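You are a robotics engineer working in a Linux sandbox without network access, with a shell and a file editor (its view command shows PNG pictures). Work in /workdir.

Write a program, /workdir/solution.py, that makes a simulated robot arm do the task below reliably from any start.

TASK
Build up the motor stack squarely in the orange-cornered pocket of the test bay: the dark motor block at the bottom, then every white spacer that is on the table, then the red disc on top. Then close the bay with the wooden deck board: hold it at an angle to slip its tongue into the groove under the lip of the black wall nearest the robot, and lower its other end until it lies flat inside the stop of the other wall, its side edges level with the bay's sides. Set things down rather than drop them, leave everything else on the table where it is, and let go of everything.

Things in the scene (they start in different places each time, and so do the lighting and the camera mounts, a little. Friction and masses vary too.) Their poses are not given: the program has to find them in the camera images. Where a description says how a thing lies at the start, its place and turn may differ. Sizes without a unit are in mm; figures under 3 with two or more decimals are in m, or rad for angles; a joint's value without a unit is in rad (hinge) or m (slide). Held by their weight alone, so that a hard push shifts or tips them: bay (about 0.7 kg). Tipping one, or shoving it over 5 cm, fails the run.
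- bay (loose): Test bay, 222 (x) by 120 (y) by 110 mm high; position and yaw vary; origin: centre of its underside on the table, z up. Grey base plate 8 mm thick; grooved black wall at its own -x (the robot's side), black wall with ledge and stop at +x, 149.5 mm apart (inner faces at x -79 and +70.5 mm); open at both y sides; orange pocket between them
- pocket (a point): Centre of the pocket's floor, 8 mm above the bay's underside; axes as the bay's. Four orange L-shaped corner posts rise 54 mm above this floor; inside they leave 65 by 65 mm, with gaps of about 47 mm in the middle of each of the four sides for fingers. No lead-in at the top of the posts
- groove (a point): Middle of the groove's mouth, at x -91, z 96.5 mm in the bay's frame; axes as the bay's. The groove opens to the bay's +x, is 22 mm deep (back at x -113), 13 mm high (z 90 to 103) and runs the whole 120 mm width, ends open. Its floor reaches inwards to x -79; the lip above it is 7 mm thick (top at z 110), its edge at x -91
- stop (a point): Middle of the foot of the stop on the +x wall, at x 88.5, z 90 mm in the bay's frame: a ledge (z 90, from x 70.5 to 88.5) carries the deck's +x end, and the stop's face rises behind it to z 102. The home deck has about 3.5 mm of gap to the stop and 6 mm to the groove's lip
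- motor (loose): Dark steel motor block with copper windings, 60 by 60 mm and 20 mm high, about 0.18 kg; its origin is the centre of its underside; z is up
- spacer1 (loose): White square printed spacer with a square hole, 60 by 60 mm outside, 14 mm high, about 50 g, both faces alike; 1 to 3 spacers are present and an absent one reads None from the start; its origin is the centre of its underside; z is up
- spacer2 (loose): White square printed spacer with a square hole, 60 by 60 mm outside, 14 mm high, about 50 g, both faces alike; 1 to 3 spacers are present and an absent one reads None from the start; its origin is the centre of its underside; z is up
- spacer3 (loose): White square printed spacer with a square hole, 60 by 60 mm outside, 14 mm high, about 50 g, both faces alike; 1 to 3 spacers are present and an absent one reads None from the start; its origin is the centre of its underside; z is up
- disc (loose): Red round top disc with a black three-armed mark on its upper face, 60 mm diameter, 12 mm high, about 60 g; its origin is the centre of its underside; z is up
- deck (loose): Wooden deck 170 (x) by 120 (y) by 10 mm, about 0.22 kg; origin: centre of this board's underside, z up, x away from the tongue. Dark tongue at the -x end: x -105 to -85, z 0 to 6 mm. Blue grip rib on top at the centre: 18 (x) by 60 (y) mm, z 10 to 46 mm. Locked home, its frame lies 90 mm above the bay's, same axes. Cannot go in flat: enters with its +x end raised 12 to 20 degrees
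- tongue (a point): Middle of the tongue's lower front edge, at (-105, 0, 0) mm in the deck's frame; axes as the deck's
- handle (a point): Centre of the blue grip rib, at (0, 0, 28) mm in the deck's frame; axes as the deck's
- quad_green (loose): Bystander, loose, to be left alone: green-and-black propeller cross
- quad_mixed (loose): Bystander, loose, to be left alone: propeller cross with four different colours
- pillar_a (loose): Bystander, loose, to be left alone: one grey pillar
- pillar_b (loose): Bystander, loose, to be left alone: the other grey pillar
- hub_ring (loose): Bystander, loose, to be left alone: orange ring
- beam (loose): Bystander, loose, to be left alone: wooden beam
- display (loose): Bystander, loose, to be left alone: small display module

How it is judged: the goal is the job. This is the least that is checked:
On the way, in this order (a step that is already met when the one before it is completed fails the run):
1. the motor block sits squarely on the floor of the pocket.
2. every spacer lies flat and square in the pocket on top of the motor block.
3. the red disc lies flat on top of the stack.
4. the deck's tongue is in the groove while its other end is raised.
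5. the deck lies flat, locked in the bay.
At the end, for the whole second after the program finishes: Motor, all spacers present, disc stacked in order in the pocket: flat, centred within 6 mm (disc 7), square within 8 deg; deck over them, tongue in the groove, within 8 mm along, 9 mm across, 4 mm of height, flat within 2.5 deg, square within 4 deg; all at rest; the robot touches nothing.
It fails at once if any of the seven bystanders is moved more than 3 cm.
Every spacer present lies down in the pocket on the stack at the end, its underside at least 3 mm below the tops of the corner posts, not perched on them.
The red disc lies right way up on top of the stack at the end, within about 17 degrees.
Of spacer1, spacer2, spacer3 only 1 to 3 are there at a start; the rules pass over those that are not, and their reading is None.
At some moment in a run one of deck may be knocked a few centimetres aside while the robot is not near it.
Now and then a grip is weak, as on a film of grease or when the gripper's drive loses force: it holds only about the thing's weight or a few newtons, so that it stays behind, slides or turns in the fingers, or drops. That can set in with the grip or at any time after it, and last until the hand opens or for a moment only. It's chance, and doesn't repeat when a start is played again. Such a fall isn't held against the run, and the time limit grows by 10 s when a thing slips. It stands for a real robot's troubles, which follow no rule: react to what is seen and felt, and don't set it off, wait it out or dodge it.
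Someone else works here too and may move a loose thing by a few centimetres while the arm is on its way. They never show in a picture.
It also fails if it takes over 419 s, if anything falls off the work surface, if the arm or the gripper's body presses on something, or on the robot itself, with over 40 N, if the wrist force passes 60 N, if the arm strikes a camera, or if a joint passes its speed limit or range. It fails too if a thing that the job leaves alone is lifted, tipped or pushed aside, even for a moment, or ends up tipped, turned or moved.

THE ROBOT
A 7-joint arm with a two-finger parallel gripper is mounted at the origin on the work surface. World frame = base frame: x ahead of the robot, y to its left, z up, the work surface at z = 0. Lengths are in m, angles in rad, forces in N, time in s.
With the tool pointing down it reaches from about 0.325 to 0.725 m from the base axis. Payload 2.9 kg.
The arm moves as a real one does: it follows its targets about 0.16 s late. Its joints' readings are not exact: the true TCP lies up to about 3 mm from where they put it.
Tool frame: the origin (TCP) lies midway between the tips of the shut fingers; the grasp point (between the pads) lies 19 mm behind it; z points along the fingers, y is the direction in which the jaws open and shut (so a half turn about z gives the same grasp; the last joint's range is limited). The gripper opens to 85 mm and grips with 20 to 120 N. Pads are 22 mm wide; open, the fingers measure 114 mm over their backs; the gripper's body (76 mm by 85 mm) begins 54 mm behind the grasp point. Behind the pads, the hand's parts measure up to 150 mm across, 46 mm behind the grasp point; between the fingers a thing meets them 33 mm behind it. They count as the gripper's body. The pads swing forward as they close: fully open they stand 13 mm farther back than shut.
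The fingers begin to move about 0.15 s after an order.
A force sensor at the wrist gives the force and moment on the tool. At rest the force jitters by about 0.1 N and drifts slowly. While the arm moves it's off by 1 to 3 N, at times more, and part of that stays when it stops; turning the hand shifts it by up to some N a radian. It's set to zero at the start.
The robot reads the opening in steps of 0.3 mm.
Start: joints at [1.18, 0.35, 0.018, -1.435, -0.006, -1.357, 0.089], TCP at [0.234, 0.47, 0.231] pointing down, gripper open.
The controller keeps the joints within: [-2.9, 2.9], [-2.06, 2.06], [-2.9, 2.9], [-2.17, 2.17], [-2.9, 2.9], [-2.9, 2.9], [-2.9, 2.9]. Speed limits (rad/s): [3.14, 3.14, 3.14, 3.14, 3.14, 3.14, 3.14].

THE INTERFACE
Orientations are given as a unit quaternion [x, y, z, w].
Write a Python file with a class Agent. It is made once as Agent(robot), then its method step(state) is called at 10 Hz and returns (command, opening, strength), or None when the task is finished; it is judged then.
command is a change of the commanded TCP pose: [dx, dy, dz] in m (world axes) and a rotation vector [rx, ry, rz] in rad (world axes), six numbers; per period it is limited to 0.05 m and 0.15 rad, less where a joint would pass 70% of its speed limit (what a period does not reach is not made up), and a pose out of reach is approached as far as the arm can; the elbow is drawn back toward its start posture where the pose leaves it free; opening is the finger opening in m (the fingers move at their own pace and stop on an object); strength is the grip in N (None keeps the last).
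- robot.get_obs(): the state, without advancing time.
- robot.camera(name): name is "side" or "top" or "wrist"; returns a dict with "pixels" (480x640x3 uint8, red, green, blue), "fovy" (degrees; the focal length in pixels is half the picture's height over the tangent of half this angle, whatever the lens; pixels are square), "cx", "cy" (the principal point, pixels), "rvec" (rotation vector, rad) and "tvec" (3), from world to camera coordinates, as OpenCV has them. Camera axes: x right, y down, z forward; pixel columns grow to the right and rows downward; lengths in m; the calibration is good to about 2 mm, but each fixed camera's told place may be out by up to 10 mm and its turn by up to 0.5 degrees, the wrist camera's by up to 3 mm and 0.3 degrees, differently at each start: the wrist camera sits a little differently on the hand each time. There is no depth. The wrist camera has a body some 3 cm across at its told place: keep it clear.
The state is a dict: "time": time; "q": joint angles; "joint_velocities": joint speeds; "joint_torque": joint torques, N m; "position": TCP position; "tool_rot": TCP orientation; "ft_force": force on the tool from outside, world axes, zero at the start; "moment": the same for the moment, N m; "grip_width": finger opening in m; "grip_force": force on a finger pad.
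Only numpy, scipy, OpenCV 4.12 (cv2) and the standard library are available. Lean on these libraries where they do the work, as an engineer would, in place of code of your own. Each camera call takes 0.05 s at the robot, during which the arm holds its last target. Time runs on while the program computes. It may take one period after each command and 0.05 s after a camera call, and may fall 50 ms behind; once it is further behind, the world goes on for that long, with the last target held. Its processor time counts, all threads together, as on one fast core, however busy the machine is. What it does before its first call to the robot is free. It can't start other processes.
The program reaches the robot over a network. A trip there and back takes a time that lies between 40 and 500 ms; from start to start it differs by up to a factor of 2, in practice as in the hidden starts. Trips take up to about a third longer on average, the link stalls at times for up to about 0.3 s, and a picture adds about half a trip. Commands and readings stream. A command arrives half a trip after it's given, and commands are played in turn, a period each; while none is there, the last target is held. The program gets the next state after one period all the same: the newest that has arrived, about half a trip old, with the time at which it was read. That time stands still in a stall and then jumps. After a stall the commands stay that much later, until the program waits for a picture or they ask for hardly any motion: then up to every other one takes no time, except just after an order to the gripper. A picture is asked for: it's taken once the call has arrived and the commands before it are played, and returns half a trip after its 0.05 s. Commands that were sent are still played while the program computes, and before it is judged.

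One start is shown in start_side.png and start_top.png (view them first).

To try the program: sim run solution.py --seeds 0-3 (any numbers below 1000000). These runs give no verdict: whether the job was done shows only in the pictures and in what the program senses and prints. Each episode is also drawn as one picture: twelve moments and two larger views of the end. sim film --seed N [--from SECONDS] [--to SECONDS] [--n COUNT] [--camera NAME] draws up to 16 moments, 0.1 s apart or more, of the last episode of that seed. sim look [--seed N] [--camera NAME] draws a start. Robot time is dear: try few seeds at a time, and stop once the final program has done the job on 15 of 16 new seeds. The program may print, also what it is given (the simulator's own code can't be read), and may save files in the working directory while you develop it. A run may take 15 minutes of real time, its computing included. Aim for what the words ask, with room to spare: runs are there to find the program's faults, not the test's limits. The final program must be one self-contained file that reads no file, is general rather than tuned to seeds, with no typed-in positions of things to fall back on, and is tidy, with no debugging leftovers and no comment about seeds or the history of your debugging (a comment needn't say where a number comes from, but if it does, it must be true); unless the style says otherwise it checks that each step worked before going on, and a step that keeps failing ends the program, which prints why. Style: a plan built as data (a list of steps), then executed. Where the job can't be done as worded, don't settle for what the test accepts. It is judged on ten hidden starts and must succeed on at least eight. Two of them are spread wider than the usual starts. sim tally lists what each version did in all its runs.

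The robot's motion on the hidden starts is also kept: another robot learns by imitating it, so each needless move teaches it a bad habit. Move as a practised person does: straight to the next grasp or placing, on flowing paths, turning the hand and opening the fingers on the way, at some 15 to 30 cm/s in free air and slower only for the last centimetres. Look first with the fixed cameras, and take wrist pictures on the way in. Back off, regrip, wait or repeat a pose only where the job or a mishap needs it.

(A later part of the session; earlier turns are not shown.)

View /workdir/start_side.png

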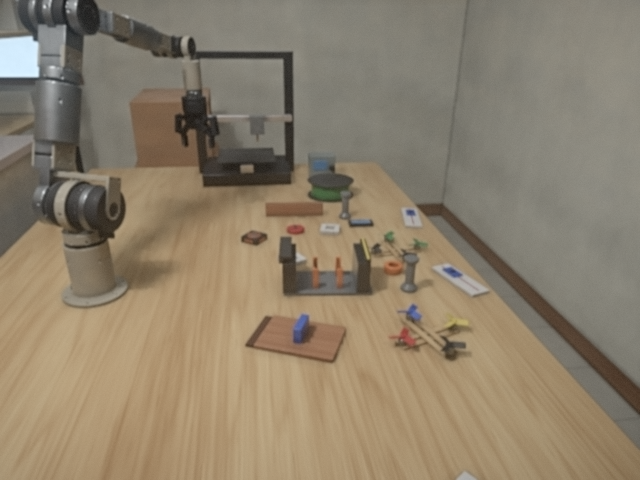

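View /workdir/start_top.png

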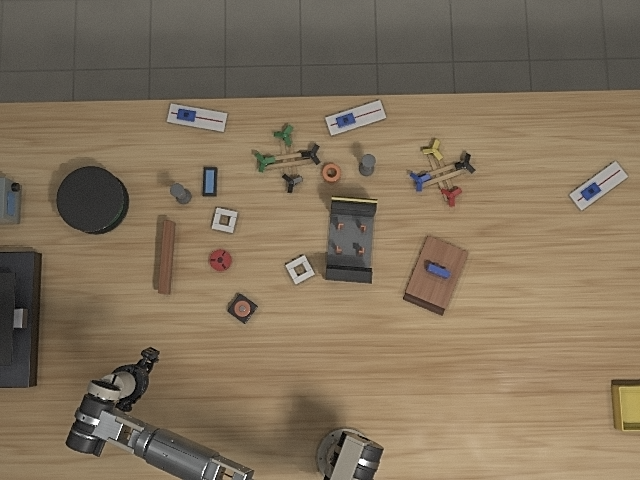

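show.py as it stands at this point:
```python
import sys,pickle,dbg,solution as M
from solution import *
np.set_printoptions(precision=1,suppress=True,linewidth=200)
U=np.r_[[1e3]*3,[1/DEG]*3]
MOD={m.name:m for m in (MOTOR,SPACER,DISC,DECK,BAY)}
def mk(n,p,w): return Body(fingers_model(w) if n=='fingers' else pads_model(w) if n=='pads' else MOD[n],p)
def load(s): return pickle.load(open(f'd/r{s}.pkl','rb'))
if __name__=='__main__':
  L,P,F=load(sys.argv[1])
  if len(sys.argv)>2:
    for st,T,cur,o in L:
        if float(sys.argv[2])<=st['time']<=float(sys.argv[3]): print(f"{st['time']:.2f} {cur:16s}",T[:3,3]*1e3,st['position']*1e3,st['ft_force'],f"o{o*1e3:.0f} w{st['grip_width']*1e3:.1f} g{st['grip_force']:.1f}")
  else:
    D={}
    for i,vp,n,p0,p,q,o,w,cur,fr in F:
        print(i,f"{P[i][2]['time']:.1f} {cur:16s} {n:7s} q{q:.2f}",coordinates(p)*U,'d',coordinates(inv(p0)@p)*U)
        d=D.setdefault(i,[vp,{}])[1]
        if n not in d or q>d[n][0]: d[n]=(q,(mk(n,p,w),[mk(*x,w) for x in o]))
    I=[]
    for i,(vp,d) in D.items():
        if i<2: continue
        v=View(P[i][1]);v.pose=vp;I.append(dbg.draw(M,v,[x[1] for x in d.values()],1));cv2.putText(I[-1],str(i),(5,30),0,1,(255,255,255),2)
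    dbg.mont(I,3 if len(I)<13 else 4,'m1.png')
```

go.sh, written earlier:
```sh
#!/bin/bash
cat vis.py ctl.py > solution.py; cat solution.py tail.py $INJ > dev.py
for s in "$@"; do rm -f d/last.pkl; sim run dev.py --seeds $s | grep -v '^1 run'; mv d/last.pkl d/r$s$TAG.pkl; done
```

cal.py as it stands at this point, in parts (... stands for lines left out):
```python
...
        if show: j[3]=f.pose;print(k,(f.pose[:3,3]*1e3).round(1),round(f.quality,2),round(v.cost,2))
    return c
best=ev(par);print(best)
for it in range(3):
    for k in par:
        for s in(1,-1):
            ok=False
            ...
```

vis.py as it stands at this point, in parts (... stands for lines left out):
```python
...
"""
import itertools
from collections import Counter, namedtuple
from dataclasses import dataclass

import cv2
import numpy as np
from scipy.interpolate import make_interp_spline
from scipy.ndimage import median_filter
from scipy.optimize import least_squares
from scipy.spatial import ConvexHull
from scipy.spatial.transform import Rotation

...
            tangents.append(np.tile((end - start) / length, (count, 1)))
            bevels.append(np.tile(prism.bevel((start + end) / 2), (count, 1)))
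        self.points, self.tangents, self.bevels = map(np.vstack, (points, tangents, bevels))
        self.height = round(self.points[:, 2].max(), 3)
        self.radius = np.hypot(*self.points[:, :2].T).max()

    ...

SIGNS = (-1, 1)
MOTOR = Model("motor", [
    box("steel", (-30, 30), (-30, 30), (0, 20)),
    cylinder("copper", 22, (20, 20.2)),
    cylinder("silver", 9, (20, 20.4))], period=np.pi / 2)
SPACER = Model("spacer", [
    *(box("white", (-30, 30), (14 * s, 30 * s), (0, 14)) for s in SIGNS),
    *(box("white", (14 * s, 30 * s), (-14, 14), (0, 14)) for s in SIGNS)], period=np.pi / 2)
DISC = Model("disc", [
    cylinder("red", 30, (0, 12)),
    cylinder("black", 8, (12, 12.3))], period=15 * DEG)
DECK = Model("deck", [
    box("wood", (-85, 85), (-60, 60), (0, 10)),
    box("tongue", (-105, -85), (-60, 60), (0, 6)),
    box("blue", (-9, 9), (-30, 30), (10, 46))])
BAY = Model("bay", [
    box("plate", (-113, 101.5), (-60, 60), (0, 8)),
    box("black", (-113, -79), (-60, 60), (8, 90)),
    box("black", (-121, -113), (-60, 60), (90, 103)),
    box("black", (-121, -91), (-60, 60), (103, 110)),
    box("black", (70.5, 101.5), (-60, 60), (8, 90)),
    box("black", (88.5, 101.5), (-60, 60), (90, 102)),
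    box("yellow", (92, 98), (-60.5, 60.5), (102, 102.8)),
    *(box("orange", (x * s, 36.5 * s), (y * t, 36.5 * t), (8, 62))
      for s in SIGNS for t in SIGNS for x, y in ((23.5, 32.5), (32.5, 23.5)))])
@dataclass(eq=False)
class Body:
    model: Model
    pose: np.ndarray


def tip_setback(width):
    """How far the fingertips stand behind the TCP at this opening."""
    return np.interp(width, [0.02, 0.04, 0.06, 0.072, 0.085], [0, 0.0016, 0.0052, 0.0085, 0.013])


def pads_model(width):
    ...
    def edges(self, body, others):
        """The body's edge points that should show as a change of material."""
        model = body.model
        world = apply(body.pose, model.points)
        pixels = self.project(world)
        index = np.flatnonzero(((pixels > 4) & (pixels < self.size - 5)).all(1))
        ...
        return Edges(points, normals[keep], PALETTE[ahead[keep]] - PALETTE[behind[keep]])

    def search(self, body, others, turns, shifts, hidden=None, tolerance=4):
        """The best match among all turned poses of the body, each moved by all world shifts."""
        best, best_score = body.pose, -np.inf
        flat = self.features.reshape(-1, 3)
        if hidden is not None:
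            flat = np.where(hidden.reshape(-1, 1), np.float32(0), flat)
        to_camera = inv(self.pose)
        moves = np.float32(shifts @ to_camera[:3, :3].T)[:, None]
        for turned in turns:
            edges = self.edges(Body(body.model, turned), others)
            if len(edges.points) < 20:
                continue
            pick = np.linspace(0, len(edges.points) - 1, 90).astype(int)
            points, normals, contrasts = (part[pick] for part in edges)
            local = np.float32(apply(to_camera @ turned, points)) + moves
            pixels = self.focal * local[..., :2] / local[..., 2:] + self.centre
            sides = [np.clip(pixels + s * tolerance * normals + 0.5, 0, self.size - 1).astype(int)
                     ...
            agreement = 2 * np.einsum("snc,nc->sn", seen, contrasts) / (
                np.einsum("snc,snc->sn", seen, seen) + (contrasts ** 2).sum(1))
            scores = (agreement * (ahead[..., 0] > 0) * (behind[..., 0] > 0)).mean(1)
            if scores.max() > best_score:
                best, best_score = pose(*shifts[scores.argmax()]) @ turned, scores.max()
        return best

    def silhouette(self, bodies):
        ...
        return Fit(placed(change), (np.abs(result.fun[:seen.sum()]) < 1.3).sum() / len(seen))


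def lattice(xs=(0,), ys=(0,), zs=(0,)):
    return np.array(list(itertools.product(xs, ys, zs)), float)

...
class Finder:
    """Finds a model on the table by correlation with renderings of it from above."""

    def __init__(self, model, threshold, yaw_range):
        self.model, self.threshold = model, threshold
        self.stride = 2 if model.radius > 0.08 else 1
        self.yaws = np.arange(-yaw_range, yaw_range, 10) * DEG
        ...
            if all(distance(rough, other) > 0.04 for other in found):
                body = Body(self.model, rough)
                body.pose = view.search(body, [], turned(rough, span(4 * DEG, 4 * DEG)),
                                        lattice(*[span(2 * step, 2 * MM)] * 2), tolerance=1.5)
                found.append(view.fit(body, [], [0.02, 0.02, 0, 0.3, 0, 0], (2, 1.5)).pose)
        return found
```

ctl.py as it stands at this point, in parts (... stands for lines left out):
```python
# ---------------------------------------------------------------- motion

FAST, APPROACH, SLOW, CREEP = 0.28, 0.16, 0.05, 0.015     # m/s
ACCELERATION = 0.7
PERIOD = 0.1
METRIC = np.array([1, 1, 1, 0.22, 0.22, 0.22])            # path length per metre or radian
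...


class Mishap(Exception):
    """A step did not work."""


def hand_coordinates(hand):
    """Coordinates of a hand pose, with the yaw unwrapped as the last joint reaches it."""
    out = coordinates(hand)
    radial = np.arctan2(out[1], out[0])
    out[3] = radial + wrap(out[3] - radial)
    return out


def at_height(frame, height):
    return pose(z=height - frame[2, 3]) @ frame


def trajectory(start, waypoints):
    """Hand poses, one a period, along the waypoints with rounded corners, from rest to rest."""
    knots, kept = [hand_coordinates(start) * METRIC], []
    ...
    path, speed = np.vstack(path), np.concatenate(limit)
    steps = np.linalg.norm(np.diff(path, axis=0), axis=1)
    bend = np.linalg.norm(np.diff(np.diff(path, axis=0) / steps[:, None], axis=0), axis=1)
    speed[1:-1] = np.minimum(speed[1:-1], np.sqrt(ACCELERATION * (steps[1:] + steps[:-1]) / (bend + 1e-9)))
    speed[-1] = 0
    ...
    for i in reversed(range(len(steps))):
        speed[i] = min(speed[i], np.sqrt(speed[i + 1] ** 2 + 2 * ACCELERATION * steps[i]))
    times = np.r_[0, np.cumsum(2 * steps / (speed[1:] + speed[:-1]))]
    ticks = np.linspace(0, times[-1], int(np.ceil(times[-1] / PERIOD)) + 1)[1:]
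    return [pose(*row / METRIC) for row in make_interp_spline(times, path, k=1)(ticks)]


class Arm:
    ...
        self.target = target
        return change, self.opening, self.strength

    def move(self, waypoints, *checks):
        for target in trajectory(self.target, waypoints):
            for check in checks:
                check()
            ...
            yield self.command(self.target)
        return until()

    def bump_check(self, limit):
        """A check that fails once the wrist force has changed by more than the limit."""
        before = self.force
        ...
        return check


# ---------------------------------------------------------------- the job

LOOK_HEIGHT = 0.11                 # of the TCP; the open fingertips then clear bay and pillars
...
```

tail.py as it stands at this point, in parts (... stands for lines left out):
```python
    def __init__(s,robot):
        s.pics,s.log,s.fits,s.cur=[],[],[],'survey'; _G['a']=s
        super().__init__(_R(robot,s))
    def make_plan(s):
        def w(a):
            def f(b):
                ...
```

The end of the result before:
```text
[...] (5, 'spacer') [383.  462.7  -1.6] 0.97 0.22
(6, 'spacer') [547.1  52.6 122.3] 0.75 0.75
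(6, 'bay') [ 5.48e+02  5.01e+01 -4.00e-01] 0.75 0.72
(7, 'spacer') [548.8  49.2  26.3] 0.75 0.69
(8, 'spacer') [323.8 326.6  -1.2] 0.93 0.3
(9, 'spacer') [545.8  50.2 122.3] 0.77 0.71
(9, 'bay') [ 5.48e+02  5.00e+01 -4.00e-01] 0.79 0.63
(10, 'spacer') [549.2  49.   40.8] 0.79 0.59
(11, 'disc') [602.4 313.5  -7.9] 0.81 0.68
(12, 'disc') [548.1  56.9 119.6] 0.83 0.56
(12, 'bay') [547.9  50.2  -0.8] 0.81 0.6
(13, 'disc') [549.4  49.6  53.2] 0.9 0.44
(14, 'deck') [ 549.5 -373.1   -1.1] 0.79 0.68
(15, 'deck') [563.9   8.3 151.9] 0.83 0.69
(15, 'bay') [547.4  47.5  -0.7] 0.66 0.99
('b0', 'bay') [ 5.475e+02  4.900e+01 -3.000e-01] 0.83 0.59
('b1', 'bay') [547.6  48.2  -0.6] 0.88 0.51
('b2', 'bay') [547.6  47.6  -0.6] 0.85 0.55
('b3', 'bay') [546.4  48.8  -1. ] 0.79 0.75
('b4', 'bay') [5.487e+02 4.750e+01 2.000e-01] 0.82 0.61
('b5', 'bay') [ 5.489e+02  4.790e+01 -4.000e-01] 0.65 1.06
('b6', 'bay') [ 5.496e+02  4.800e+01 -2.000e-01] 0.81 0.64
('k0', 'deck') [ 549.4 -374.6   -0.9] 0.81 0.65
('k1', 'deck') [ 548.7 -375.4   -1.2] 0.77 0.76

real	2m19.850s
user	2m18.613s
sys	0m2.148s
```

```bash
cd /workdir; cat > t4.py <<'E'
import pickle,cv2,numpy as np
L,P,F=pickle.load(open('d/rcal.pkl','rb'));_,P1=pickle.load(open('d/p1.pkl','rb'))
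for c,v0,u0,u1 in[(P[15][1],135,5,430),(P[4][1],146,70,490),(P[7][1],120,60,520),(P[13][1],123,80,510),(P1['b2'],111,60,515),(P1['b2'],14,15,550),(P1['b1'],29,95,485),(P1['b0'],459,195,410)]:
    g=cv2.GaussianBlur(c['pixels'].astype('f4'),(0,0),1);d=(np.gradient(g,axis=0)**2).sum(2)[v0-6:v0+7,u0:u1];k=d[1:-1].argmax(0)+1;r=np.arange(u1-u0)
    a,b,e=d[k-1,r]**.5,d[k,r]**.5,d[k+1,r]**.5;v=v0-6+k+.5*(a-e)/(a-2*b+e);x=(r+u0-317.5)/522;y=(v-234.3)/522;m=np.ones(len(x),bool)
    for _ in range(4): p=np.polyfit(x[m],y[m],2);res=abs(np.polyval(p,x)-y);m=res<3*np.median(res)
    print(v0,p[0]/p[2],np.median(res)*522)
E
python3 t4.py
```

```text
135 -0.010071232920313682 0.06452542484882068
146 0.0024387680546546905 0.06551731546540271
120 0.008116167162486532 0.07119175291596663
123 0.01681826018415121 0.06573567590610258
111 0.006133886306900173 0.06860366957264652
14 -0.000454229570359317 0.0524663574427402
29 0.0015279870654506295 0.06380678507524246
459 0.028134978886661454 0.02791338260714238
```

```bash
cd /workdir; sed -i "s/for it in range(3)/for it in range(2)/; s/    for k in par:/    for k in 'ROUND RMAX Y0 Y1 YW YZ XE XL'.split():/; s/^par=.*/par=dict(ROUND=.085,RMAX=1.6,CR=21.8,CZ=20.3,SR=8.7,SZ=.3,H=14,DR=29.6,BR=8,BZ=12.2,Y0=92.5,Y1=98.5,YW=60.7,YZ=102.6,XE=102.5,XL=-121,K1=0)/" cal.py; OMP_NUM_THREADS=1 python3 cal.py
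```

```text
18.83915205349373
18.5402825896368 {'ROUND': 0.085, 'RMAX': 1.6, 'CR': 21.8, 'CZ': 20.3, 'SR': 8.7, 'SZ': 0.3, 'H': 14, 'DR': 29.6, 'BR': 8, 'BZ': 12.2, 'Y0': 92.5, 'Y1': 98.7, 'YW': 60.9, 'YZ': 102.2, 'XE': 102.5, 'XL': -120.6, 'K1': 0}
18.5402825896368 {'ROUND': 0.085, 'RMAX': 1.6, 'CR': 21.8, 'CZ': 20.3, 'SR': 8.7, 'SZ': 0.3, 'H': 14, 'DR': 29.6, 'BR': 8, 'BZ': 12.2, 'Y0': 92.5, 'Y1': 98.7, 'YW': 60.9, 'YZ': 102.2, 'XE': 102.5, 'XL': -120.6, 'K1': 0}
(2, 'motor') [435.7 335.   -2.9] 0.84 0.56
(3, 'motor') [544.2  50.3 123.1] 0.95 0.38
(3, 'bay') [5.483e+02 5.000e+01 3.000e-01] 0.73 0.8
(4, 'motor') [550.4  49.1   7.1] 0.79 0.75
(5, 'spacer') [383.  462.7  -1.5] 0.97 0.22
(6, 'spacer') [547.5  52.5 123.1] 0.73 0.78
(6, 'bay') [5.481e+02 5.000e+01 3.000e-01] 0.77 0.68
(7, 'spacer') [549.   49.2  27. ] 0.79 0.64
(8, 'spacer') [323.9 326.6  -1.1] 0.93 0.3
(9, 'spacer') [546.   50.2 123. ] 0.73 0.88
(9, 'bay') [5.481e+02 4.990e+01 3.000e-01] 0.78 0.65
(10, 'spacer') [549.6  49.   41.8] 0.83 0.53
(11, 'disc') [603.6 312.8  -3.6] 0.83 0.64
(12, 'disc') [549.7  56.4 122.5] 0.82 0.66
(12, 'bay') [ 5.481e+02  5.010e+01 -1.000e-01] 0.83 0.59
(13, 'disc') [550.8  49.2  56. ] 0.66 0.99
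(14, 'deck') [ 549.9 -373.3    0. ] 0.79 0.69
(15, 'deck') [563.9   8.5 152.3] 0.8 0.66
(15, 'bay') [5.47e+02 4.81e+01 2.00e-01] 0.7 0.9
('b0', 'bay') [5.478e+02 4.900e+01 3.000e-01] 0.83 0.55
('b1', 'bay') [ 5.477e+02  4.820e+01 -1.000e-01] 0.88 0.52
('b2', 'bay') [547.7  47.6   0. ] 0.85 0.6
('b3', 'bay') [ 5.467e+02  4.860e+01 -5.000e-01] 0.79 0.73
('b4', 'bay') [548.9  47.7   1.1] 0.82 0.58
('b5', 'bay') [5.489e+02 4.800e+01 4.000e-01] 0.66 1.05
('b6', 'bay') [549.5  48.4   0.9] 0.83 0.6
('k0', 'deck') [ 5.498e+02 -3.748e+02  3.000e-01] 0.78 0.72
('k1', 'deck') [ 5.494e+02 -3.757e+02  2.000e-01] 0.71 0.9
```

```bash
cd /workdir; python3 - <<'E'
s=open('vis.py').read()
for a,b in [('ROUND *','0.085 *'),('RMAX *','1.6 *'),('"copper", 22, (20, 20.2)','"copper", 21.7, (20, 20.3)'),('"silver", 9, (20, 20.4)','"silver", 8.7, (20, 20.6)'),('"steel", (-30, 30), (-30, 30)','"steel", (-29.8, 29.8), (-29.8, 29.8)'),('"red", 30','"red", 29.6'),('(12, 12.3)','(12, 12.2)'),('(92, 98), (-60.5, 60.5), (102, 102.8)','(92.5, 98.6), (-60.9, 60.9), (101.5, 102.3)'),('101.5), (-60','102.5), (-60'),('-121','-120.7'),
 ('def __init__(self, model, threshold, yaw_range):\n        self.model, self.threshold = model, threshold','def __init__(self, model, threshold, yaw_range, least_quality=0.0):\n        self.model, self.threshold, self.least_quality = model, threshold, least_quality'),
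 ('''                found.append(view.fit(body, [], [0.02, 0.02, 0, 0.3, 0, 0], (2, 1.5)).pose)''','''                fit = view.fit(body, [], [0.02, 0.02, 0, 0.3, 0, 0], (2, 1.5))
                if fit.quality >= self.least_quality:
                    found.append(fit.pose)'''),
 ('tolerance=1.5)','tolerance=1.5)[0]'),
 ('''"""The best match among all turned poses of the body, each moved by all world shifts."""
        best, best_score = body.pose, -np.inf''','''"""Each turned pose of the body under its best world shift, the best match first."""
        matches = [(-np.inf, body.pose)]'''),
 ('''            if scores.max() > best_score:
                best, best_score = pose(*shifts[scores.argmax()]) @ turned, scores.max()
        return best''','''            matches.append((scores.max(), pose(*shifts[scores.argmax()]) @ frame))
        return [frame for _, frame in sorted(matches, key=lambda match: -match[0])]'''),
 ('for turned in turns','for frame in turns'),('Body(body.model, turned)','Body(body.model, frame)'),('to_camera @ turned','to_camera @ frame'),
 ('''    pose: np.ndarray
''','''    pose: np.ndarray
    fallen: bool = False               # if so, it may lie tilted or on top of something

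    @property
    def points(self):
        return apply(self.pose, self.model.points)
'''),('world = apply(body.pose, model.points)','world = body.points'),
 ('from scipy.spatial import ConvexHull','from scipy.spatial import ConvexHull, KDTree'),
 ('def lattice(','def best_of(fits):\n    return max(fits, key=lambda fit: fit.quality)\n\n\ndef lattice(')]:
    assert a in s,a; s=s.replace(a,b)
open('vis.py','w').write(s)

s=open('ctl.py').read()
s=s[:s.index('# ---------------------------------------------------------------- the job')]
for a,b in [('ACCELERATION = 0.7','BRISK, GENTLE = 0.7, 0.3                                  # m/s^2'),('def trajectory(start, waypoints)','def trajectory(start, waypoints, acceleration)'),('ACCELERATION','acceleration'),
('''/ PERIOD)) + 1)[1:]
    return [pose(*row / METRIC) for row in make_interp_spline(times, path, k=1)(ticks)]''','''/ PERIOD)) + 1)
    samples = make_interp_spline(times, path, k=1)(np.r_[ticks, times[-1]])
    return [pose(*row / METRIC) for row in uniform_filter1d(samples, 3, axis=0, mode="nearest")]'''),
('def move(self, waypoints, *checks):','def move(self, waypoints, *checks, acceleration=BRISK):'),('trajectory(self.target, waypoints)','trajectory(self.target, waypoints, acceleration)'),
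('''    """A step did not work."""
''','''    """A step did not work."""


class NotSeen(Mishap):
    """Something is not in the wrist picture where it should be."""


class BadGrasp(Mishap):
    """The thing is still held, but not so that it can be placed."""
'''),
('''    def bump_check''','''    def catch_up(self):
        """At rest, take over what the controller has cut from the commands at its limits."""
        def off():
            return np.linalg.norm(self.hand[:3, 3] - self.target[:3, 3]) > 2.2 * MM
        yield from self.wait(1.0, lambda: not off())
        if off():
            self.target = self.hand

    def bump_check''')]:
    assert a in s,a; s=s.replace(a,b)
s+='''# ---------------------------------------------------------------- finding things from the wrist

GOOD_FIT, CLEAR_FIT = 0.48, 0.62
FREE = [0.01] * 3 + [0.2] * 3
WIDE_REACHES = (12, 7, 4, 2)


def find_flat(view, body, scene, hiding, height_doubt=3 * MM):
    """Fit a body that lies flat, searching wider if it has been moved."""
    hidden, fits = view.silhouette(hiding), []
    for reach, turn in ((0.015, 5 * DEG), (0.069, 35 * DEG)):
        turns = turned(body.pose, span(min(turn, body.model.period / 2), 5 * DEG))
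        for start in view.search(body, scene, turns, lattice(*[span(reach, 3 * MM)] * 2), hidden)[:2]:
            fits.append(view.fit(Body(body.model, start), scene + hiding, [0.01, 0.01, height_doubt, 0.2, 0, 0]))
        if best_of(fits).quality > CLEAR_FIT:
            break
    return best_of(fits)


def find_tumbled(view, body, scene, hiding, highest):
    """Fit a body that may lie at any yaw, tilted, and up to some height."""
    tilts = [pose()] + [pose(yaw=side) @ pose(pitch=tilt) @ pose(yaw=-side)
                        for side in np.arange(6) * 60 * DEG for tilt in (17 * DEG, 35 * DEG)]
    yaws = yaw_of(body.pose) + span(min(body.model.period / 2, 45 * DEG) - 5 * DEG, 10 * DEG)
    turns = [pose(*body.pose[:2, 3]) @ tilt @ pose(yaw=yaw) for tilt in tilts for yaw in yaws]
    shifts = lattice(*[span(0.07, 5 * MM)] * 2, np.arange(0.005, highest + 0.01, 0.02))
    starts = view.search(body, [], turns, shifts, view.silhouette(hiding), tolerance=8)
    fits = [view.fit(Body(body.model, start), scene + hiding, FREE, (16, 12, *WIDE_REACHES))
            for start in starts[:12]]
    return best_of(fits)


def find_in_hand(view, body, fingers, scene):
    """Fit a held body, and tell whether it has slid or turned between the pads."""
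    others = [fingers, *scene]
    axis, turning = ("roll", [0, 0.2]) if body.model is DECK else ("pitch", [0.2, 0])
    sliding = [5 * MM] * 3 + [0.02, *turning]
    firm = view.fit(body, others, [3 * MM, 3 * MM, 0, 0.02, 0, 0], WIDE_REACHES)
    loose = view.fit(body, others, sliding, WIDE_REACHES)
    if max(firm.quality, loose.quality) < CLEAR_FIT:
        shifts = lattice(span(0.024, 1.5 * MM), zs=np.arange(-0.034, 0.01, 2 * MM)) @ fingers.pose[:3, :3].T
        starts = view.search(body, others, turned(body.pose, span(48 * DEG, 6 * DEG), axis), shifts)
        loose = best_of([loose] + [view.fit(Body(body.model, start), others, sliding) for start in starts[:4]])
    slip = inv(body.pose) @ loose.pose
    slipped = loose.quality > firm.quality + 0.08 and (abs(slip[2, 3]) > 3.5 * MM or tilt_of(slip) > 4 * DEG)
    return (loose if slipped else firm), slipped


# ---------------------------------------------------------------- the job

LOOK_HEIGHT = 0.11                 # of the TCP; the open fingertips then clear bay and pillars
CARRY_HEIGHT = 0.123               # of a carried thing's underside
POCKET_FLOOR, POST_TOP, LEDGE, LIP_TOP = 0.008, 0.062, 0.090, 0.110
TONGUE_X = -0.105
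MAX_SPACERS = 3
MAX_TRIES = 5

# The deck's way in: x and z of the tongue's edge in the bay, the deck's tilt, the speed.
DECK_ENTRY = [
    (-0.0805, 0.118, 15 * DEG, 0.10),
    (-0.0835, 0.0942, 15 * DEG, SLOW),
    (-0.101, 0.0915, 15 * DEG, 0.025),
    (-0.104, 0.0912, 10 * DEG, SLOW),
    (TONGUE_X - 0.5 * MM, 0.0912, 5 * DEG, 0.06),
    (TONGUE_X - 0.5 * MM, 0.0905, 0.7 * DEG, SLOW),
    (TONGUE_X - 0.5 * MM, LEDGE, 0, CREEP),
]

Grip = namedtuple("Grip", "width opening height strength yaws")
PART_GRIP = Grip(0.060, 0.080, -0.002, 25, np.arange(4) * np.pi / 2)
GRIPS = {
    MOTOR: PART_GRIP._replace(height=0.0),
    SPACER: PART_GRIP,
    DISC: PART_GRIP._replace(yaws=np.arange(24) * 15 * DEG),
    DECK: Grip(0.018, 0.050, 0.015, 50, [-np.pi / 2, np.pi / 2]),
}

Grasp = namedtuple("Grasp", "hand turn room")
Step = namedtuple("Step", "action body")


def clearance(hand, grip, obstacles):
    """The least gap between the open hand, coming in along its axis, and some points."""
    x, y, z = apply(inv(hand), obstacles).T
    up = z - tip_setback(grip.opening)
    half_x = np.interp(up, [0, 0.03, 0.04, 0.06, 0.065], [0.011, 0.012, 0.02, 0.022, 0.043])
    half_x[(z > 0.125) & (x > 0)] = 0.095      # the wrist camera
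    half_y = grip.opening / 2 + np.interp(up, [0, 0.012, 0.035, 0.052], [0.008, 0.011, 0.015, 0.033])
    gaps = np.c_[np.abs(x) - half_x, np.abs(y) - half_y]
    outside = np.linalg.norm(np.maximum(gaps, 0), axis=1) + np.minimum(gaps.max(1), 0)
    between_fingers = (np.abs(y) < grip.width / 2 - 3 * MM) & (up < 0.035)
    return outside[(z > tip_setback(grip.width) - MM) & ~between_fingers].min(initial=1.0)


def deck_pose(bay, tongue_x, tongue_z, tilt):
    """The deck's pose with its tongue's edge at a place in the bay and its far end raised."""
    return bay @ pose(tongue_x, 0, tongue_z, pitch=-tilt) @ pose(-TONGUE_X)


def upright(frame, height):
    return pose(*frame[:2, 3], height, yaw_of(frame))


class Agent:
    def __init__(self, robot):
        cv2.setNumThreads(1)
        self.robot = robot
        self.finders = {finder.model: finder for finder in (
            Finder(BAY, 0.6, 80), Finder(MOTOR, 0.45, 45), Finder(SPACER, 0.55, 45, least_quality=0.65),
            Finder(DISC, 0.7, 5, least_quality=0.3), Finder(DECK, 0.6, 180, least_quality=0.42))}
        self.program = self.run()
        self.arm = None
        self.mount = None                  # the wrist camera's told pose in the hand's frame
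        self.mount_error = np.zeros(3)     # and its offset from there
        self.bay = None
        self.loose, self.placed = [], []
        self.clutter = None
        self.top_error = None              # shift from the top camera's view to the wrist's
        self.grasp = None                  # the held thing's pose in the hand's frame
        self.free_spot = None              # hand pose at which it was taken from the table

    def step(self, state):
        self.arm = self.arm or Arm(state)
        self.arm.state = state
        return next(self.program, None)

    # ---- plan and execution

    def make_plan(self, bodies):
        plan = []
        for body in bodies:
            if body.model is DECK:
                actions = [self.reach, self.grip, self.carry, self.slip_in, self.let_go]
            else:
                actions = [self.reach, self.grip, self.carry, self.lower_in, self.let_go]
            if body.model is DISC:
                actions.insert(0, self.check_for_spacers)
            plan += [Step(action, body) for action in actions]
        return plan

    def run(self):
        try:
            self.measure_mount()
            yield from self.survey()
            yield from self.execute(self.make_plan(self.loose))
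            print("Done: the stack is built and the deck is home.")
        except Mishap as mishap:
            print(f"Stopped: {mishap}")

    def execute(self, plan):
        """Run the steps. A step may return further steps; a mishap leads back to an earlier one."""
        index, failures = 0, Counter()
        while index < len(plan):
            action, body = plan[index]
            index += 1
            try:
                if body not in self.placed:
                    plan[index:index] = (yield from action(body)) or []
            except Mishap as mishap:
                reason = f"{action.__name__} ({body.model.name}): {mishap}"
                print(f"Mishap at {self.arm.state['time']:.1f} s in {reason}")
                failures[body] += 1
                if failures[body] == MAX_TRIES:
                    raise Mishap(f"{MAX_TRIES} tries failed, the last in {reason}") from None
                index = plan.index(Step((yield from self.recover(body, mishap)), body))

    # ---- seeing

    def measure_mount(self):
        """Measure the wrist camera's offset along the jaws from where it sees the pads."""
        view, hand = View(self.robot.camera("wrist")), self.arm.hand
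        self.mount = inv(hand) @ view.pose
        pads = Body(pads_model(self.arm.width), hand)
        pads.pose = view.search(pads, [], [hand], lattice(*[span(4 * MM, MM)] * 3))[0]
        offset = inv(hand) @ view.fit(pads, [], [3 * MM] * 3 + [0] * 3).pose
        self.mount_error[1] = np.clip(-offset[1, 3], -3 * MM, 3 * MM)

    def survey(self):
        """Find everything from above, moving the arm out of the picture if it hides something."""
        for last_try in (False, True):
            top = View(self.robot.camera("top"))
            found = {model: finder.find(top, MAX_SPACERS if model is SPACER else 1)
                     for model, finder in self.finders.items()}
            missing = [model.name for model in found if not found[model]]
            if not missing:
                break
            if last_try:
                raise Mishap(f"the top camera shows no {', '.join(missing)}")
            yield from self.arm.move([Waypoint(pose(yaw=0.35) @ self.arm.target)])
        bodies = [Body(model, frame) for model in found for frame in found[model]]
        self.bay, motor, *spacers, disc, deck = bodies
        self.loose = bodies[1:]
        points = clutter(top, bodies)
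        self.clutter = points[np.linalg.norm(points[:, :2] - self.arm.target[:2, 3], axis=1) > 0.19]
        spacers.sort(key=lambda spacer: -self.choose_grasp(spacer).room)
        self.loose = [motor, *spacers, disc, deck]

    def look(self):
        """A wrist picture, and the fingers (posed as the hand) when it was taken."""
        view = View(self.robot.camera("wrist"))
        self.arm.state = self.robot.get_obs()
        hand = view.pose @ inv(self.mount)
        view.pose = hand @ pose(*self.mount_error) @ self.mount
        return view, Body(fingers_model(self.arm.width), hand)

    def see_loose(self, view, fingers, body):
        """Update the poses of a body on the table and of its close neighbours."""
        fit = find_flat(view, body, [self.bay], [fingers])
        if fit.quality < GOOD_FIT:
            raise NotSeen("it is not where it was")
        seen = at_height(fit.pose, 0)
        if self.top_error is None and distance(seen, body.pose) < 0.024:
            self.top_error = seen[:2, 3] - body.pose[:2, 3]
            self.clutter[:, :2] += self.top_error
            for other in self.loose + ([] if self.placed else [self.bay]):
                other.pose = pose(*self.top_error) @ other.pose
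        body.pose = seen
        for other in self.loose:
            if other is not body and other.model is not DECK and distance(other.pose, seen) < 0.125:
                rest = [each for each in self.loose if each is not other and distance(each.pose, seen) < 0.2]
                fit = find_flat(view, other, [], [fingers, *rest], height_doubt=0)
                if fit.quality > CLEAR_FIT:
                    other.pose = fit.pose

    def see_fallen(self, view, fingers, body):
        """Update the pose of a body that was not set down in good order."""
        by_bay = self.by_bay(body)
        scene = [self.bay, *self.placed]
        flat = find_flat(view, Body(body.model, upright(body.pose, 0)), scene, [fingers])
        on_table = flat.quality > CLEAR_FIT and abs(flat.pose[2, 3]) < 6 * MM
        fit = Fit(at_height(flat.pose, 0), flat.quality + 0.08 if on_table else 0)
        if not on_table or KDTree(self.obstacles(body)[:, :2]).query(fit.pose[:2, 3])[0] < body.model.radius:
            fits = [fit, find_tumbled(view, body, scene, [fingers], LIP_TOP if by_bay else 0.03)]
            if by_bay:
                fits.append(view.fit(Body(body.model, self.home(body)), [fingers, *scene], FREE, WIDE_REACHES))
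            fit = best_of(fits)
        if fit.quality < GOOD_FIT:
            raise NotSeen("it is not where it fell")
        body.pose, body.fallen = fit.pose, abs(fit.pose[2, 3]) > 1e-6
        if by_bay:
            with suppress(NotSeen):
                self.see_bay(view, [fingers, body])

    def see_bay(self, view, hiding, trust=0.0):
        """Update the bay's pose. With some trust, its apparent height corrects the camera's."""
        fit = find_flat(view, self.bay, self.placed, hiding, 3 * MM if trust else 0)
        if fit.quality < GOOD_FIT - 0.06:
            raise NotSeen("the bay is not where it was")
        self.mount_error[2] -= trust * fit.pose[2, 3]
        view.pose = pose(z=-fit.pose[2, 3]) @ view.pose
        self.move_bay(at_height(fit.pose, 0))

    def see_from_above(self, body):
        """Swing the arm out of the way and find the body, or else the bay, with the top camera."""
        wanted = body if self.grasp is None else self.bay
        bearing = np.arctan2(wanted.pose[1, 3], wanted.pose[0, 3])
        aside = bearing + (0.75 if bearing < -0.2 else -0.75)
        x, y, z, yaw = hand_coordinates(self.arm.target)[:4]
        yield from self.arm.move([Waypoint(pose(yaw=aside) @ pose(0.45, 0, max(z, 0.2), yaw - np.arctan2(y, x)))])
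        found = self.finders[wanted.model].find(View(self.robot.camera("top")), MAX_SPACERS)
        others = [other for other in self.loose + self.placed if other.model is wanted.model and other is not wanted]
        for frame in found:
            if distance(frame, wanted.pose) < 0.3 and all(distance(frame, other.pose) > 0.05 for other in others):
                if wanted is self.bay:
                    self.move_bay(self.from_top(frame))
                else:
                    body.pose = self.from_top(frame)
                break

    # ---- geometry of the job

    def from_top(self, frame):
        return frame if self.top_error is None else pose(*self.top_error) @ frame

    def move_bay(self, frame):
        for part in self.placed:
            part.pose = frame @ inv(self.bay.pose) @ part.pose
        self.bay.pose = frame

    def by_bay(self, body):
        return (np.abs((inv(self.bay.pose) @ body.pose)[:2, 3]) - body.model.radius < [0.16, 0.10]).all()

    def home(self, body):
        """Where the body belongs."""
        stack = POCKET_FLOOR + sum(part.model.height for part in self.placed)
        return self.bay.pose @ pose(z=LEDGE if body.model is DECK else stack)

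    def tick_off(self, body):
        """Count the body as placed if it was seen at home; returns whether it was."""
        offset = inv(self.home(body)) @ body.pose
        if body.model is DECK:
            offset, shift, tilt, yaw = pose(1.5 * MM) @ offset, [5 * MM, 5 * MM, 4 * MM], 2.5 * DEG, 3 * DEG
        else:
            shift, tilt, yaw = 5 * MM, 7 * DEG, 8 * DEG
        if ((np.abs(offset[:3, 3]) > shift).any() or tilt_of(offset) > tilt
                or abs(wrap(yaw_of(offset), body.model.period)) > yaw):
            return False
        body.pose = self.home(body)
        self.loose.remove(body)
        self.placed.append(body)
        return True

    def obstacles(self, body):
        others = [other for other in (self.bay, *self.placed, *self.loose) if other is not body]
        return np.vstack([self.clutter, *(other.points for other in others)])

    def choose_grasp(self, body):
        """The grasp with room for the hand and little turning."""
        grip, options = GRIPS[body.model], []
        table = lattice(*(centre + span(0.1, 0.01) for centre in body.pose[:2, 3]))
        obstacles = np.r_[self.obstacles(body), table]
        obstacles = obstacles[np.linalg.norm(obstacles[:, :2] - body.pose[:2, 3], axis=1) < 0.16]
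        yaw_now = hand_coordinates(self.arm.target)[3]
        for turn, levelling in itertools.product(grip.yaws, (0, 0.5, 1) if body.fallen else (0,)):
            hand = body.pose @ pose(z=grip.height + (2 * MM if body.fallen else 0), yaw=turn)
            pitch = levelling * coordinates(hand)[4]
            hand = hand @ pose(z=0.01, pitch=-pitch) @ pose(z=-0.01)
            x, y, _, yaw = hand_coordinates(hand)[:4]
            if abs(yaw - np.arctan2(y, x)) < WRIST_RANGE:
                yaw_home = yaw_of(self.bay.pose) + (turn if body.model is DECK else 0)
                room = clearance(hand, grip, obstacles)
                turning = abs(yaw - yaw_now) + 1.05 * abs(yaw - yaw_home) + 15 * abs(pitch)
                merit = min(room, 0.015) + 0.08 * min(room, 0.045) - 0.002 * turning
                options.append((merit, Grasp(hand, turn, room)))
        return max(options, key=lambda option: option[0])[1]

    def above_bay(self, body):
        """The hand pose from which one picture shows both the held body and the bay."""
        if body.model is not DECK:
            return self.bay.pose @ pose(z=CARRY_HEIGHT) @ inv(self.grasp)
        x, _, tilt, _ = DECK_ENTRY[0]
        # A little aside, so that the camera sees the bay past the deck's edge.
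        return deck_pose(self.bay.pose, x, CARRY_HEIGHT + 0.01, tilt) @ inv(self.grasp) @ pose(-0.035)

    def deck_entry(self):
        return [Waypoint(deck_pose(self.bay.pose, x, z, tilt) @ inv(self.grasp), speed, 0.012 if z > LIP_TOP else 0.005)
                for x, z, tilt, speed in DECK_ENTRY]

    def way_up(self, body):
        """Waypoints that lift the held body clear of everything."""
        hand, way = self.arm.target, []
        held = Body(body.model, hand @ self.grasp)
        if body.model is DECK:
            x, y, z = apply(inv(self.bay.pose) @ held.pose, np.array([TONGUE_X, 0, 0]))
            if -0.118 < x < -0.085 and abs(y) < 0.1 and abs(z - LEDGE) < 0.01:
                way = [Waypoint(step.pose @ self.grasp @ pose(y=y) @ inv(self.grasp), SLOW, 0.005)
                       for step in self.deck_entry()[3::-1]]
                return way + [Waypoint(pose(z=0.02) @ way[-1].pose, APPROACH, 0.01)]
        rise = CARRY_HEIGHT + 0.015 - held.points[:, 2].min()
        if rise < 0.02:
            return way
        obstacles = self.obstacles(body)
        tall, own = obstacles[obstacles[:, 2] > 0.07, :2], held.points[:, :2]
        gaps, nearest = KDTree(tall).query(own)
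        away = held.pose[:2, 3] - tall[nearest[gaps.argmin()]]
        lean = away / np.linalg.norm(away) * max(0.025 - gaps.min(), 0)
        return [Waypoint(pose(*lean, rise) @ hand, FAST, min(0.5 * rise, 0.025 + gaps.min()))]

    def holds(self, body):
        return self.grasp is not None and self.arm.width > GRIPS[body.model].width - 5 * MM

    def holding_check(self, body):
        def check():
            if not self.holds(body):
                raise Mishap("it slipped out of the fingers")
            body.pose = self.arm.hand @ self.grasp
        return check

    # ---- steps

    def check_for_spacers(self, _):
        """Before the disc goes on, plan for any spacer that the first picture did not show."""
        room = MAX_SPACERS - sum(part.model is SPACER for part in self.placed)
        found = self.finders[SPACER].find(View(self.robot.camera("top")), MAX_SPACERS) if room else []
        left = [Body(SPACER, self.from_top(frame)) for frame in found if distance(frame, self.bay.pose) > 0.07]
        self.loose += left[:room]
        yield from ()
        return self.make_plan(left[:room])

    def reach(self, body):
        """Fly over the body, look at it, and bring the open fingers down around it."""
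        arm, grip = self.arm, GRIPS[body.model]
        arm.opening = PART_GRIP.opening
        height = LOOK_HEIGHT + (0.02 if body.model is DECK else 0)
        if body.fallen and self.by_bay(body):
            height += 0.12 if body.model is DECK else 0.04
        hand = self.choose_grasp(body).hand
        for _ in range(2):
            above = upright(hand, height)
            rise = [Waypoint(at_height(arm.target, max(height, 0.14)), FAST, 0.06)]
            yield from arm.move((rise if arm.target[2, 3] < height - 0.025 else []) + [Waypoint(above)])
            if body.fallen:
                self.see_fallen(*self.look(), body)
                if self.tick_off(body):
                    return
            else:
                self.see_loose(*self.look(), body)
            hand, turn, room = self.choose_grasp(body)
            if abs(yaw_of(inv(above) @ hand)) < 50 * DEG and distance(above, hand) < 0.06:
                break
        if room < -0.008 or tilt_of(hand) > 50 * DEG:
            raise Mishap("there is no room for the hand around it")
        if body.model is not DECK:
            body.pose = body.pose @ pose(yaw=turn)
        if not body.fallen:
            self.free_spot = hand
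        arm.opening = np.clip(grip.opening + room - 0.01, grip.width + 7 * MM, grip.opening)
        speed, last_speed = (SLOW, CREEP) if body.fallen else (APPROACH, SLOW)
        yield from arm.move([Waypoint(hand @ pose(z=0.07), APPROACH, 0.03),
                             Waypoint(hand @ pose(z=0.012), speed, 0.01), Waypoint(hand, last_speed)],
                            arm.bump_check(10), acceleration=0.5)

    def grip(self, body):
        """Close the fingers and feel the body between them."""
        arm, grip = self.arm, GRIPS[body.model]
        arm.opening, arm.strength = 0.0, grip.strength
        yield from arm.wait(2.5, lambda: arm.width < grip.width - 3 * MM or (
            arm.width < grip.width + 1.5 * MM and arm.state["grip_force"] > 1))
        if abs(arm.width - grip.width) > 3 * MM:
            raise Mishap("the fingers did not close on it")
        held = inv(arm.hand) @ body.pose
        turn = pose(yaw=round(yaw_of(held) / (np.pi / 2)) * np.pi / 2)
        x, _, z, _, pitch, _ = coordinates(held @ inv(turn))
        self.grasp = pose(x, 0, z, pitch=pitch if body.fallen else 0) @ turn
        if body.fallen and (body.model is DECK or abs(pitch) > 6 * DEG):
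            raise BadGrasp("it lay askew, so the grasp is not exact")

    def carry(self, body):
        """Bring the body over the bay and see both in one picture."""
        arm, holding = self.arm, self.holding_check(body)
        for _ in range(2):
            yield from arm.move([*self.way_up(body), Waypoint(self.above_bay(body))], holding)
            view, fingers = self.look()
            holding()
            body.pose = fingers.pose @ self.grasp
            expected = self.bay.pose
            self.see_bay(view, [fingers, body], 0 if body.model is DECK else 1 / (1 + len(self.placed)))
            fit, slipped = find_in_hand(view, body, fingers, [self.bay, *self.placed])
            if fit.quality < GOOD_FIT - 0.06:
                raise BadGrasp("it is not seen where it was gripped")
            self.grasp = inv(fingers.pose) @ fit.pose
            x, _, z = self.grasp[:3, 3]
            if slipped if body.model is DECK else (abs(x) > 9 * MM or z > 5 * MM or tilt_of(self.grasp) > 8 * DEG):
                raise BadGrasp("it has slid or turned in the fingers")
            if distance(expected, self.bay.pose) < 0.025:
                break
        yield from arm.catch_up()

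    def lower_in(self, body):
        """Lower a part between the posts onto the stack."""
        def hand(height):
            return self.bay.pose @ pose(z=height) @ inv(self.grasp)

        seat = self.home(body)[2, 3]
        yield from self.set_down(body, [
            Waypoint(hand(0.108), 0.1, 0.012), Waypoint(hand(max(POST_TOP, seat) + 0.008), 0.1, 0.004),
            Waypoint(hand(seat + 0.002), 0.06, 0.001), Waypoint(hand(seat), CREEP)])

    def slip_in(self, body):
        """Slide the tilted deck's tongue under the lip, then pivot it down onto the ledge."""
        yield from self.set_down(body, self.deck_entry())

    def set_down(self, body, waypoints, slack=0.006):
        """Follow the waypoints and press lightly, going further down until support is felt."""
        arm, holding, bump, loads = self.arm, self.holding_check(body), self.arm.bump_check(14), []
        last = waypoints[-1]._replace(pose=pose(z=-1.3 * MM) @ waypoints[-1].pose)

        def check():
            holding()
            loads.append(arm.force[2])
            if arm.hand[2, 3] > last.pose[2, 3] + 5 * MM:
                bump()

        def supported():
            return arm.force[2] > np.median(loads[-12:]) + 1.5

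        yield from arm.move([*waypoints[:-1], last], check, acceleration=GENTLE)
        yield from arm.wait(1.2, lambda: supported() or arm.hand[2, 3] < last.pose[2, 3] + 1.2 * MM)
        while not supported():
            holding()
            if arm.target[2, 3] < last.pose[2, 3] - slack:
                raise Mishap("no support was felt under it")
            yield arm.command(pose(z=-0.25 * MM) @ arm.target)

    def let_go(self, body):
        """Open the fingers and see that the body lies where it belongs."""
        arm = self.arm
        arm.opening, self.grasp = GRIPS[body.model].opening, None
        body.pose = self.home(body)
        yield from arm.wait(3 * PERIOD if body.model is DECK else 2 * PERIOD)
        if body.model is DECK:
            yield from arm.move([Waypoint(pose(z=0.1) @ arm.target, APPROACH)], acceleration=GENTLE)
        view, fingers = self.look()
        if body.model is DECK:
            fit = view.fit(self.bay, [fingers, body], [5 * MM, 5 * MM, 0, 0.05, 0, 0], WIDE_REACHES)
            if fit.quality > GOOD_FIT:
                self.move_bay(fit.pose)
        fit = view.fit(body, [fingers, self.bay, *self.placed], [3 * MM] * 3 + [0.05, 0.01, 0.01], WIDE_REACHES)
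        body.pose = fit.pose
        if fit.quality < GOOD_FIT or not self.tick_off(body):
            raise Mishap("it is not seen lying where it belongs")

    # ---- mishaps

    def recover(self, body, mishap):
        """Get into a safe state; returns the action with which to go on."""
        arm = self.arm
        if self.holds(body):
            if not isinstance(mishap, BadGrasp):
                yield from arm.move(self.way_up(body))
                if isinstance(mishap, NotSeen):
                    yield from self.see_from_above(body)
                return self.carry
            with suppress(Mishap):
                yield from self.put_back(body)
        if arm.width > GRIPS[body.model].width - 5 * MM:
            arm.opening = max(arm.opening, GRIPS[body.model].opening)
            yield from arm.wait(4 * PERIOD)
        elif arm.target[2, 3] < LOOK_HEIGHT:
            yield from arm.move([Waypoint(at_height(arm.target, LOOK_HEIGHT))])
        self.grasp = None
        body.pose, body.fallen = upright(body.pose, 0), True
        if isinstance(mishap, NotSeen):
            yield from self.see_from_above(body)
        return self.reach

    def put_back(self, body):
        """Set a badly held body down where it was taken from, to grip it afresh."""
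        lowest = apply(self.grasp, body.model.points)[:, 2].min()
        spot = at_height(self.free_spot, 6 * MM - lowest)
        yield from self.arm.move([*self.way_up(body), Waypoint(pose(z=CARRY_HEIGHT) @ spot, FAST, 0.02),
                                  Waypoint(pose(z=0.03) @ spot, APPROACH)], self.holding_check(body))
        yield from self.set_down(body, [Waypoint(spot, 0.025)], slack=0.012)
'''
open('ctl.py','w').write(s)
t=open('tail.py').read()
a=t.index('    def make_plan');b=t.index('    def step')
t=t[:a]+t[b:]+'''
def _w(n):
    def f(s,b,*a):
        s.cur=n+':'+b.model.name
        return (yield from getattr(_A,n)(s,b,*a))
    f.__name__=n; setattr(Agent,n,f)
for _n in 'reach grip carry lower_in slip_in let_go recover'.split(): _w(_n)
'''
open('tail.py','w').write(t)
E
sed -i 's/import median_filter/import median_filter, uniform_filter1d/; s/^from dataclasses/from contextlib import suppress\nfrom dataclasses/; s/self.height = round(self.points\[:, 2\].max(), 3)/self.height = np.floor(self.points[:, 2].max() \/ MM + 0.01) * MM      # without the thin markings/' vis.py
cat > forces.py <<'E'
from show import *
import itertools
for s in sys.argv[1:]:
    L,P,F=load(s);print('seed',s)
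    for cur,g in itertools.groupby(range(len(L)),lambda i:L[i][2]):
        g=list(g)
        if cur[:4] in('lowe','slip'):
            f=np.array([L[i][0]['ft_force'] for i in g]);f0=np.median(f[:5],0);e=L[min(g[-1]+2,len(L)-1)]
            zs=np.array([L[i][1][2,3] for i in g]);creep=np.sum(abs(np.diff(zs)+.00025)<1e-7)
            print(f' {cur:16s} {len(g)/10}s creep{creep} dF',abs(f-f0)[:-2].max(0),'err',(e[0]['position']-e[1][:3,3])*1e3,'z',round(e[0]['position'][2]*1e3-gz,1),'Fz',round(e[0]['ft_force'][2]-f0[2],1))
        if cur[:4]=='carr': gz=L[g[0]][0]['position'][2]*1e3
        if cur[:4] in('carr','lowe','slip'):
            m=[L[i][0]['time'] for i in g[1:] if L[i][0]['grip_force']<15]
            if m: print('   weak',cur,round(m[0],1),round(m[-1],1))
E
./go.sh 0 | tail -12; python3 show.py 0; python3 forces.py 0
```

```text
seed 0: ran (58.34 s, 1.74 s of it while the program computed)
  peaks (forces smoothed over 0.04 s; joint_speed as a share of its limit): {'wrist_N': 18.65, 'joint_speed': 0.32}
  printed:
    Done: the stack is built and the deck is home.
seed 0 drawn, picture: /workdir/pics/film_7_0.png
0 0.2 survey           pads    q0.54 [235.3 469.5 234.6  63.5  -0.1   0.1] d [ 0.  -0.7  0.6  0.   0.  -0. ]
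2 3.7 reach:motor      motor   q0.81 [436.2 334.9  -1.3  -2.4   0.    0. ] d [ 1.1 -0.5 -1.3 -0.3  0.   0. ]
2 3.7 reach:motor      motor   q0.83 [436.2 334.9  -1.3  -2.5   0.    0. ] d [ 1.1 -0.5 -1.3  4.6  0.   0. ]
2 3.7 reach:motor      spacer  q0.68 [323.5 327.2   0.  -42.5   0.    0. ] d [0.  0.2 0.  0.4 0.  0. ]
2 3.7 reach:motor      spacer  q0.68 [323.5 327.2   0.  -42.5   0.    0. ] d [ 0.   0.2  0.  -4.6  0.   0. ]
3 8.3 carry:motor      bay     q0.70 [548.2  50.    0.4 -11.7   0.    0. ] d [-0.7  1.5  0.4 -0.2  0.   0. ]
3 8.3 carry:motor      bay     q0.70 [548.2  50.    0.4 -11.7   0.    0. ] d [-2.9 -2.3  0.4  4.8  0.   0. ]
3 8.3 carry:motor      motor   q0.75 [544.7  50.9 124.9 -10.5  -0.   -0.3] d [1.6 0.8 0.  0.7 0.  0. ]
3 8.3 carry:motor      motor   q0.96 [543.8  51.1 123.7 -11.2   0.3  -0.3] d [ 0.7  0.9 -1.2  0.1  0.3  0. ]
4 11.5 let_go:motor     motor   q0.81 [548.2  49.5   6.9 -11.9  -0.3   0.1] d [ 0.  -0.5 -1.1 -0.2 -0.3  0.1]
5 14.6 reach:spacer     spacer  q0.93 [383.  462.6  -1.7 -24.9   0.    0. ] d [ 0.7  1.1 -1.7 -0.5  0.   0. ]
5 14.6 reach:spacer     spacer  q0.93 [383.  462.6  -1.8 -24.9   0.    0. ] d [ 0.8  1.  -1.8 -5.5  0.   0. ]
6 19.6 carry:spacer     bay     q0.78 [548.1  50.   -0.3 -11.6   0.    0. ] d [-0.1 -0.  -0.3  0.   0.   0. ]
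6 19.6 carry:spacer     bay     q0.78 [548.1  50.   -0.3 -11.6   0.    0. ] d [-2.1 -3.8 -0.3  5.   0.   0. ]
6 19.6 carry:spacer     spacer  q0.67 [547.7  51.8 124.9 -11.8  -0.1  -0.1] d [1.8 0.9 0.  0.2 0.  0. ]
6 19.6 carry:spacer     spacer  q0.71 [547.2  51.9 124.  -11.7   0.   -0.1] d [ 1.3  1.  -0.9  0.3  0.1  0. ]
7 22.6 let_go:spacer    spacer  q0.82 [548.1  49.3  27.3 -11.5   0.    0. ] d [ 0.1 -0.7 -0.7  0.1  0.   0. ]
8 25.4 reach:spacer     spacer  q0.91 [323.8 326.6  -1.3 -43.    0.    0. ] d [ 0.6 -0.3 -1.3 -0.4  0.   0. ]
8 25.4 reach:spacer     spacer  q0.90 [323.8 326.6  -1.3 -43.    0.    0. ] d [ 0.6 -0.2 -1.3  4.6  0.   0. ]
9 30.4 carry:spacer     bay     q0.77 [548.1  49.9   0.2 -11.6   0.    0. ] d [ 0.  -0.1  0.2  0.   0.   0. ]
9 30.4 carry:spacer     bay     q0.78 [548.1  49.9   0.2 -11.6   0.    0. ] d [-3.3  2.5  0.2 -5.   0.   0. ]
9 30.4 carry:spacer     spacer  q0.71 [546.1  51.3 124.4 -12.   -0.1   0.1] d [1.9 1.1 0.  0.3 0.  0. ]
9 30.4 carry:spacer     spacer  q0.77 [545.5  51.3 123.5 -12.1   0.7   0.1] d [ 1.3  0.9 -0.9  0.1  0.8 -0. ]
10 33.4 let_go:spacer    spacer  q0.87 [548.4  49.1  41.7 -11.2   0.1  -0.1] d [ 0.4 -0.7 -0.3  0.4  0.1 -0.1]
12 36.1 reach:disc       disc    q0.79 [604.2 312.8  -2.7  -2.2   0.    0. ] d [-1.2 -0.3 -2.7 -1.4  0.   0. ]
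12 36.1 reach:disc       disc    q0.79 [604.1 312.9  -3.2   5.6   0.    0. ] d [-1.3 -0.1 -3.2  1.5  0.   0. ]
13 40.5 carry:disc       bay     q0.82 [548.1  50.1  -0.2 -11.7   0.    0. ] d [-0.1  0.1 -0.2 -0.   0.   0. ]
13 40.5 carry:disc       bay     q0.83 [548.1  50.1  -0.3 -11.7   0.    0. ] d [ 3.6 -1.9 -0.3  5.   0.   0. ]
13 40.5 carry:disc       disc    q0.81 [552.4  53.8 124.1 -11.8   0.1  -0.2] d [ 1.8  0.8  0.  -0.1  0.   0. ]
13 40.5 carry:disc       disc    q0.81 [552.1  53.9 123.6 -11.9   0.8  -0.2] d [ 1.5  0.8 -0.5 -0.2  0.7 -0. ]
14 42.9 let_go:disc      disc    q0.96 [548.7  49.5  55.4 -11.9   0.3   0.4] d [ 0.7 -0.4 -0.6 -0.3  0.3  0.4]
15 45.8 reach:deck       deck    q0.76 [ 550.  -373.3   -0.3 -107.6    0.     0. ] d [-0.6 -2.4 -0.3 -0.1  0.   0. ]
15 45.8 reach:deck       deck    q0.77 [ 549.9 -373.2   -0.4 -107.6    0.     0. ] d [-0.4 -2.6 -0.4  4.9  0.   0. ]
16 51.2 carry:deck       bay     q0.68 [547.1  48.1   0.  -11.8   0.    0. ] d [-1.1  0.8  0.  -0.1  0.   0. ]
16 51.2 carry:deck       bay     q0.66 [547.1  48.1   0.  -11.8   0.    0. ] d [ 3.4 -4.2  0.   4.8  0.   0. ]
16 51.2 carry:deck       deck    q0.78 [560.8   8.3 160.1 -12.3 -14.9  -0.2] d [-1.  -0.7  0.   0.   0.  -0. ]
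16 51.2 carry:deck       deck    q0.88 [561.2   7.9 157.8 -12.3 -14.9  -0.3] d [-1.1 -1.1 -2.4  0.  -0.  -0. ]
17 56.8 let_go:deck      bay     q0.52 [546.5  46.3   0.  -11.7   0.    0. ] d [-0.2 -1.9  0.   0.1  0.   0. ]
17 56.8 let_go:deck      deck    q0.84 [547.   48.3  88.8 -11.4   0.4   0.1] d [-0.2  0.2 -1.2  0.4  0.4  0.1]
seed 0
 lower_in:motor   2.5s creep0 dF [0.7 1.1 0.8] err [ 0.3 -0.9  1.3] z 8.0 Fz 4.2
 lower_in:spacer  2.2s creep0 dF [0.6 0.6 1. ] err [ 0.3 -0.9  1.6] z 28.3 Fz 7.0
 lower_in:spacer  2.1s creep0 dF [0.6 0.5 1.3] err [ 0.2 -0.9  1.1] z 41.8 Fz 3.6
 lower_in:disc    1.7s creep0 dF [0.7 0.6 0.8] err [ 0.7 -0.9  1.6] z 56.3 Fz 6.8
 slip_in:deck     3.3s creep0 dF [1.5 1.2 0.9] err [ 0.6 -0.9  2. ] z 90.7 Fz 4.9
```

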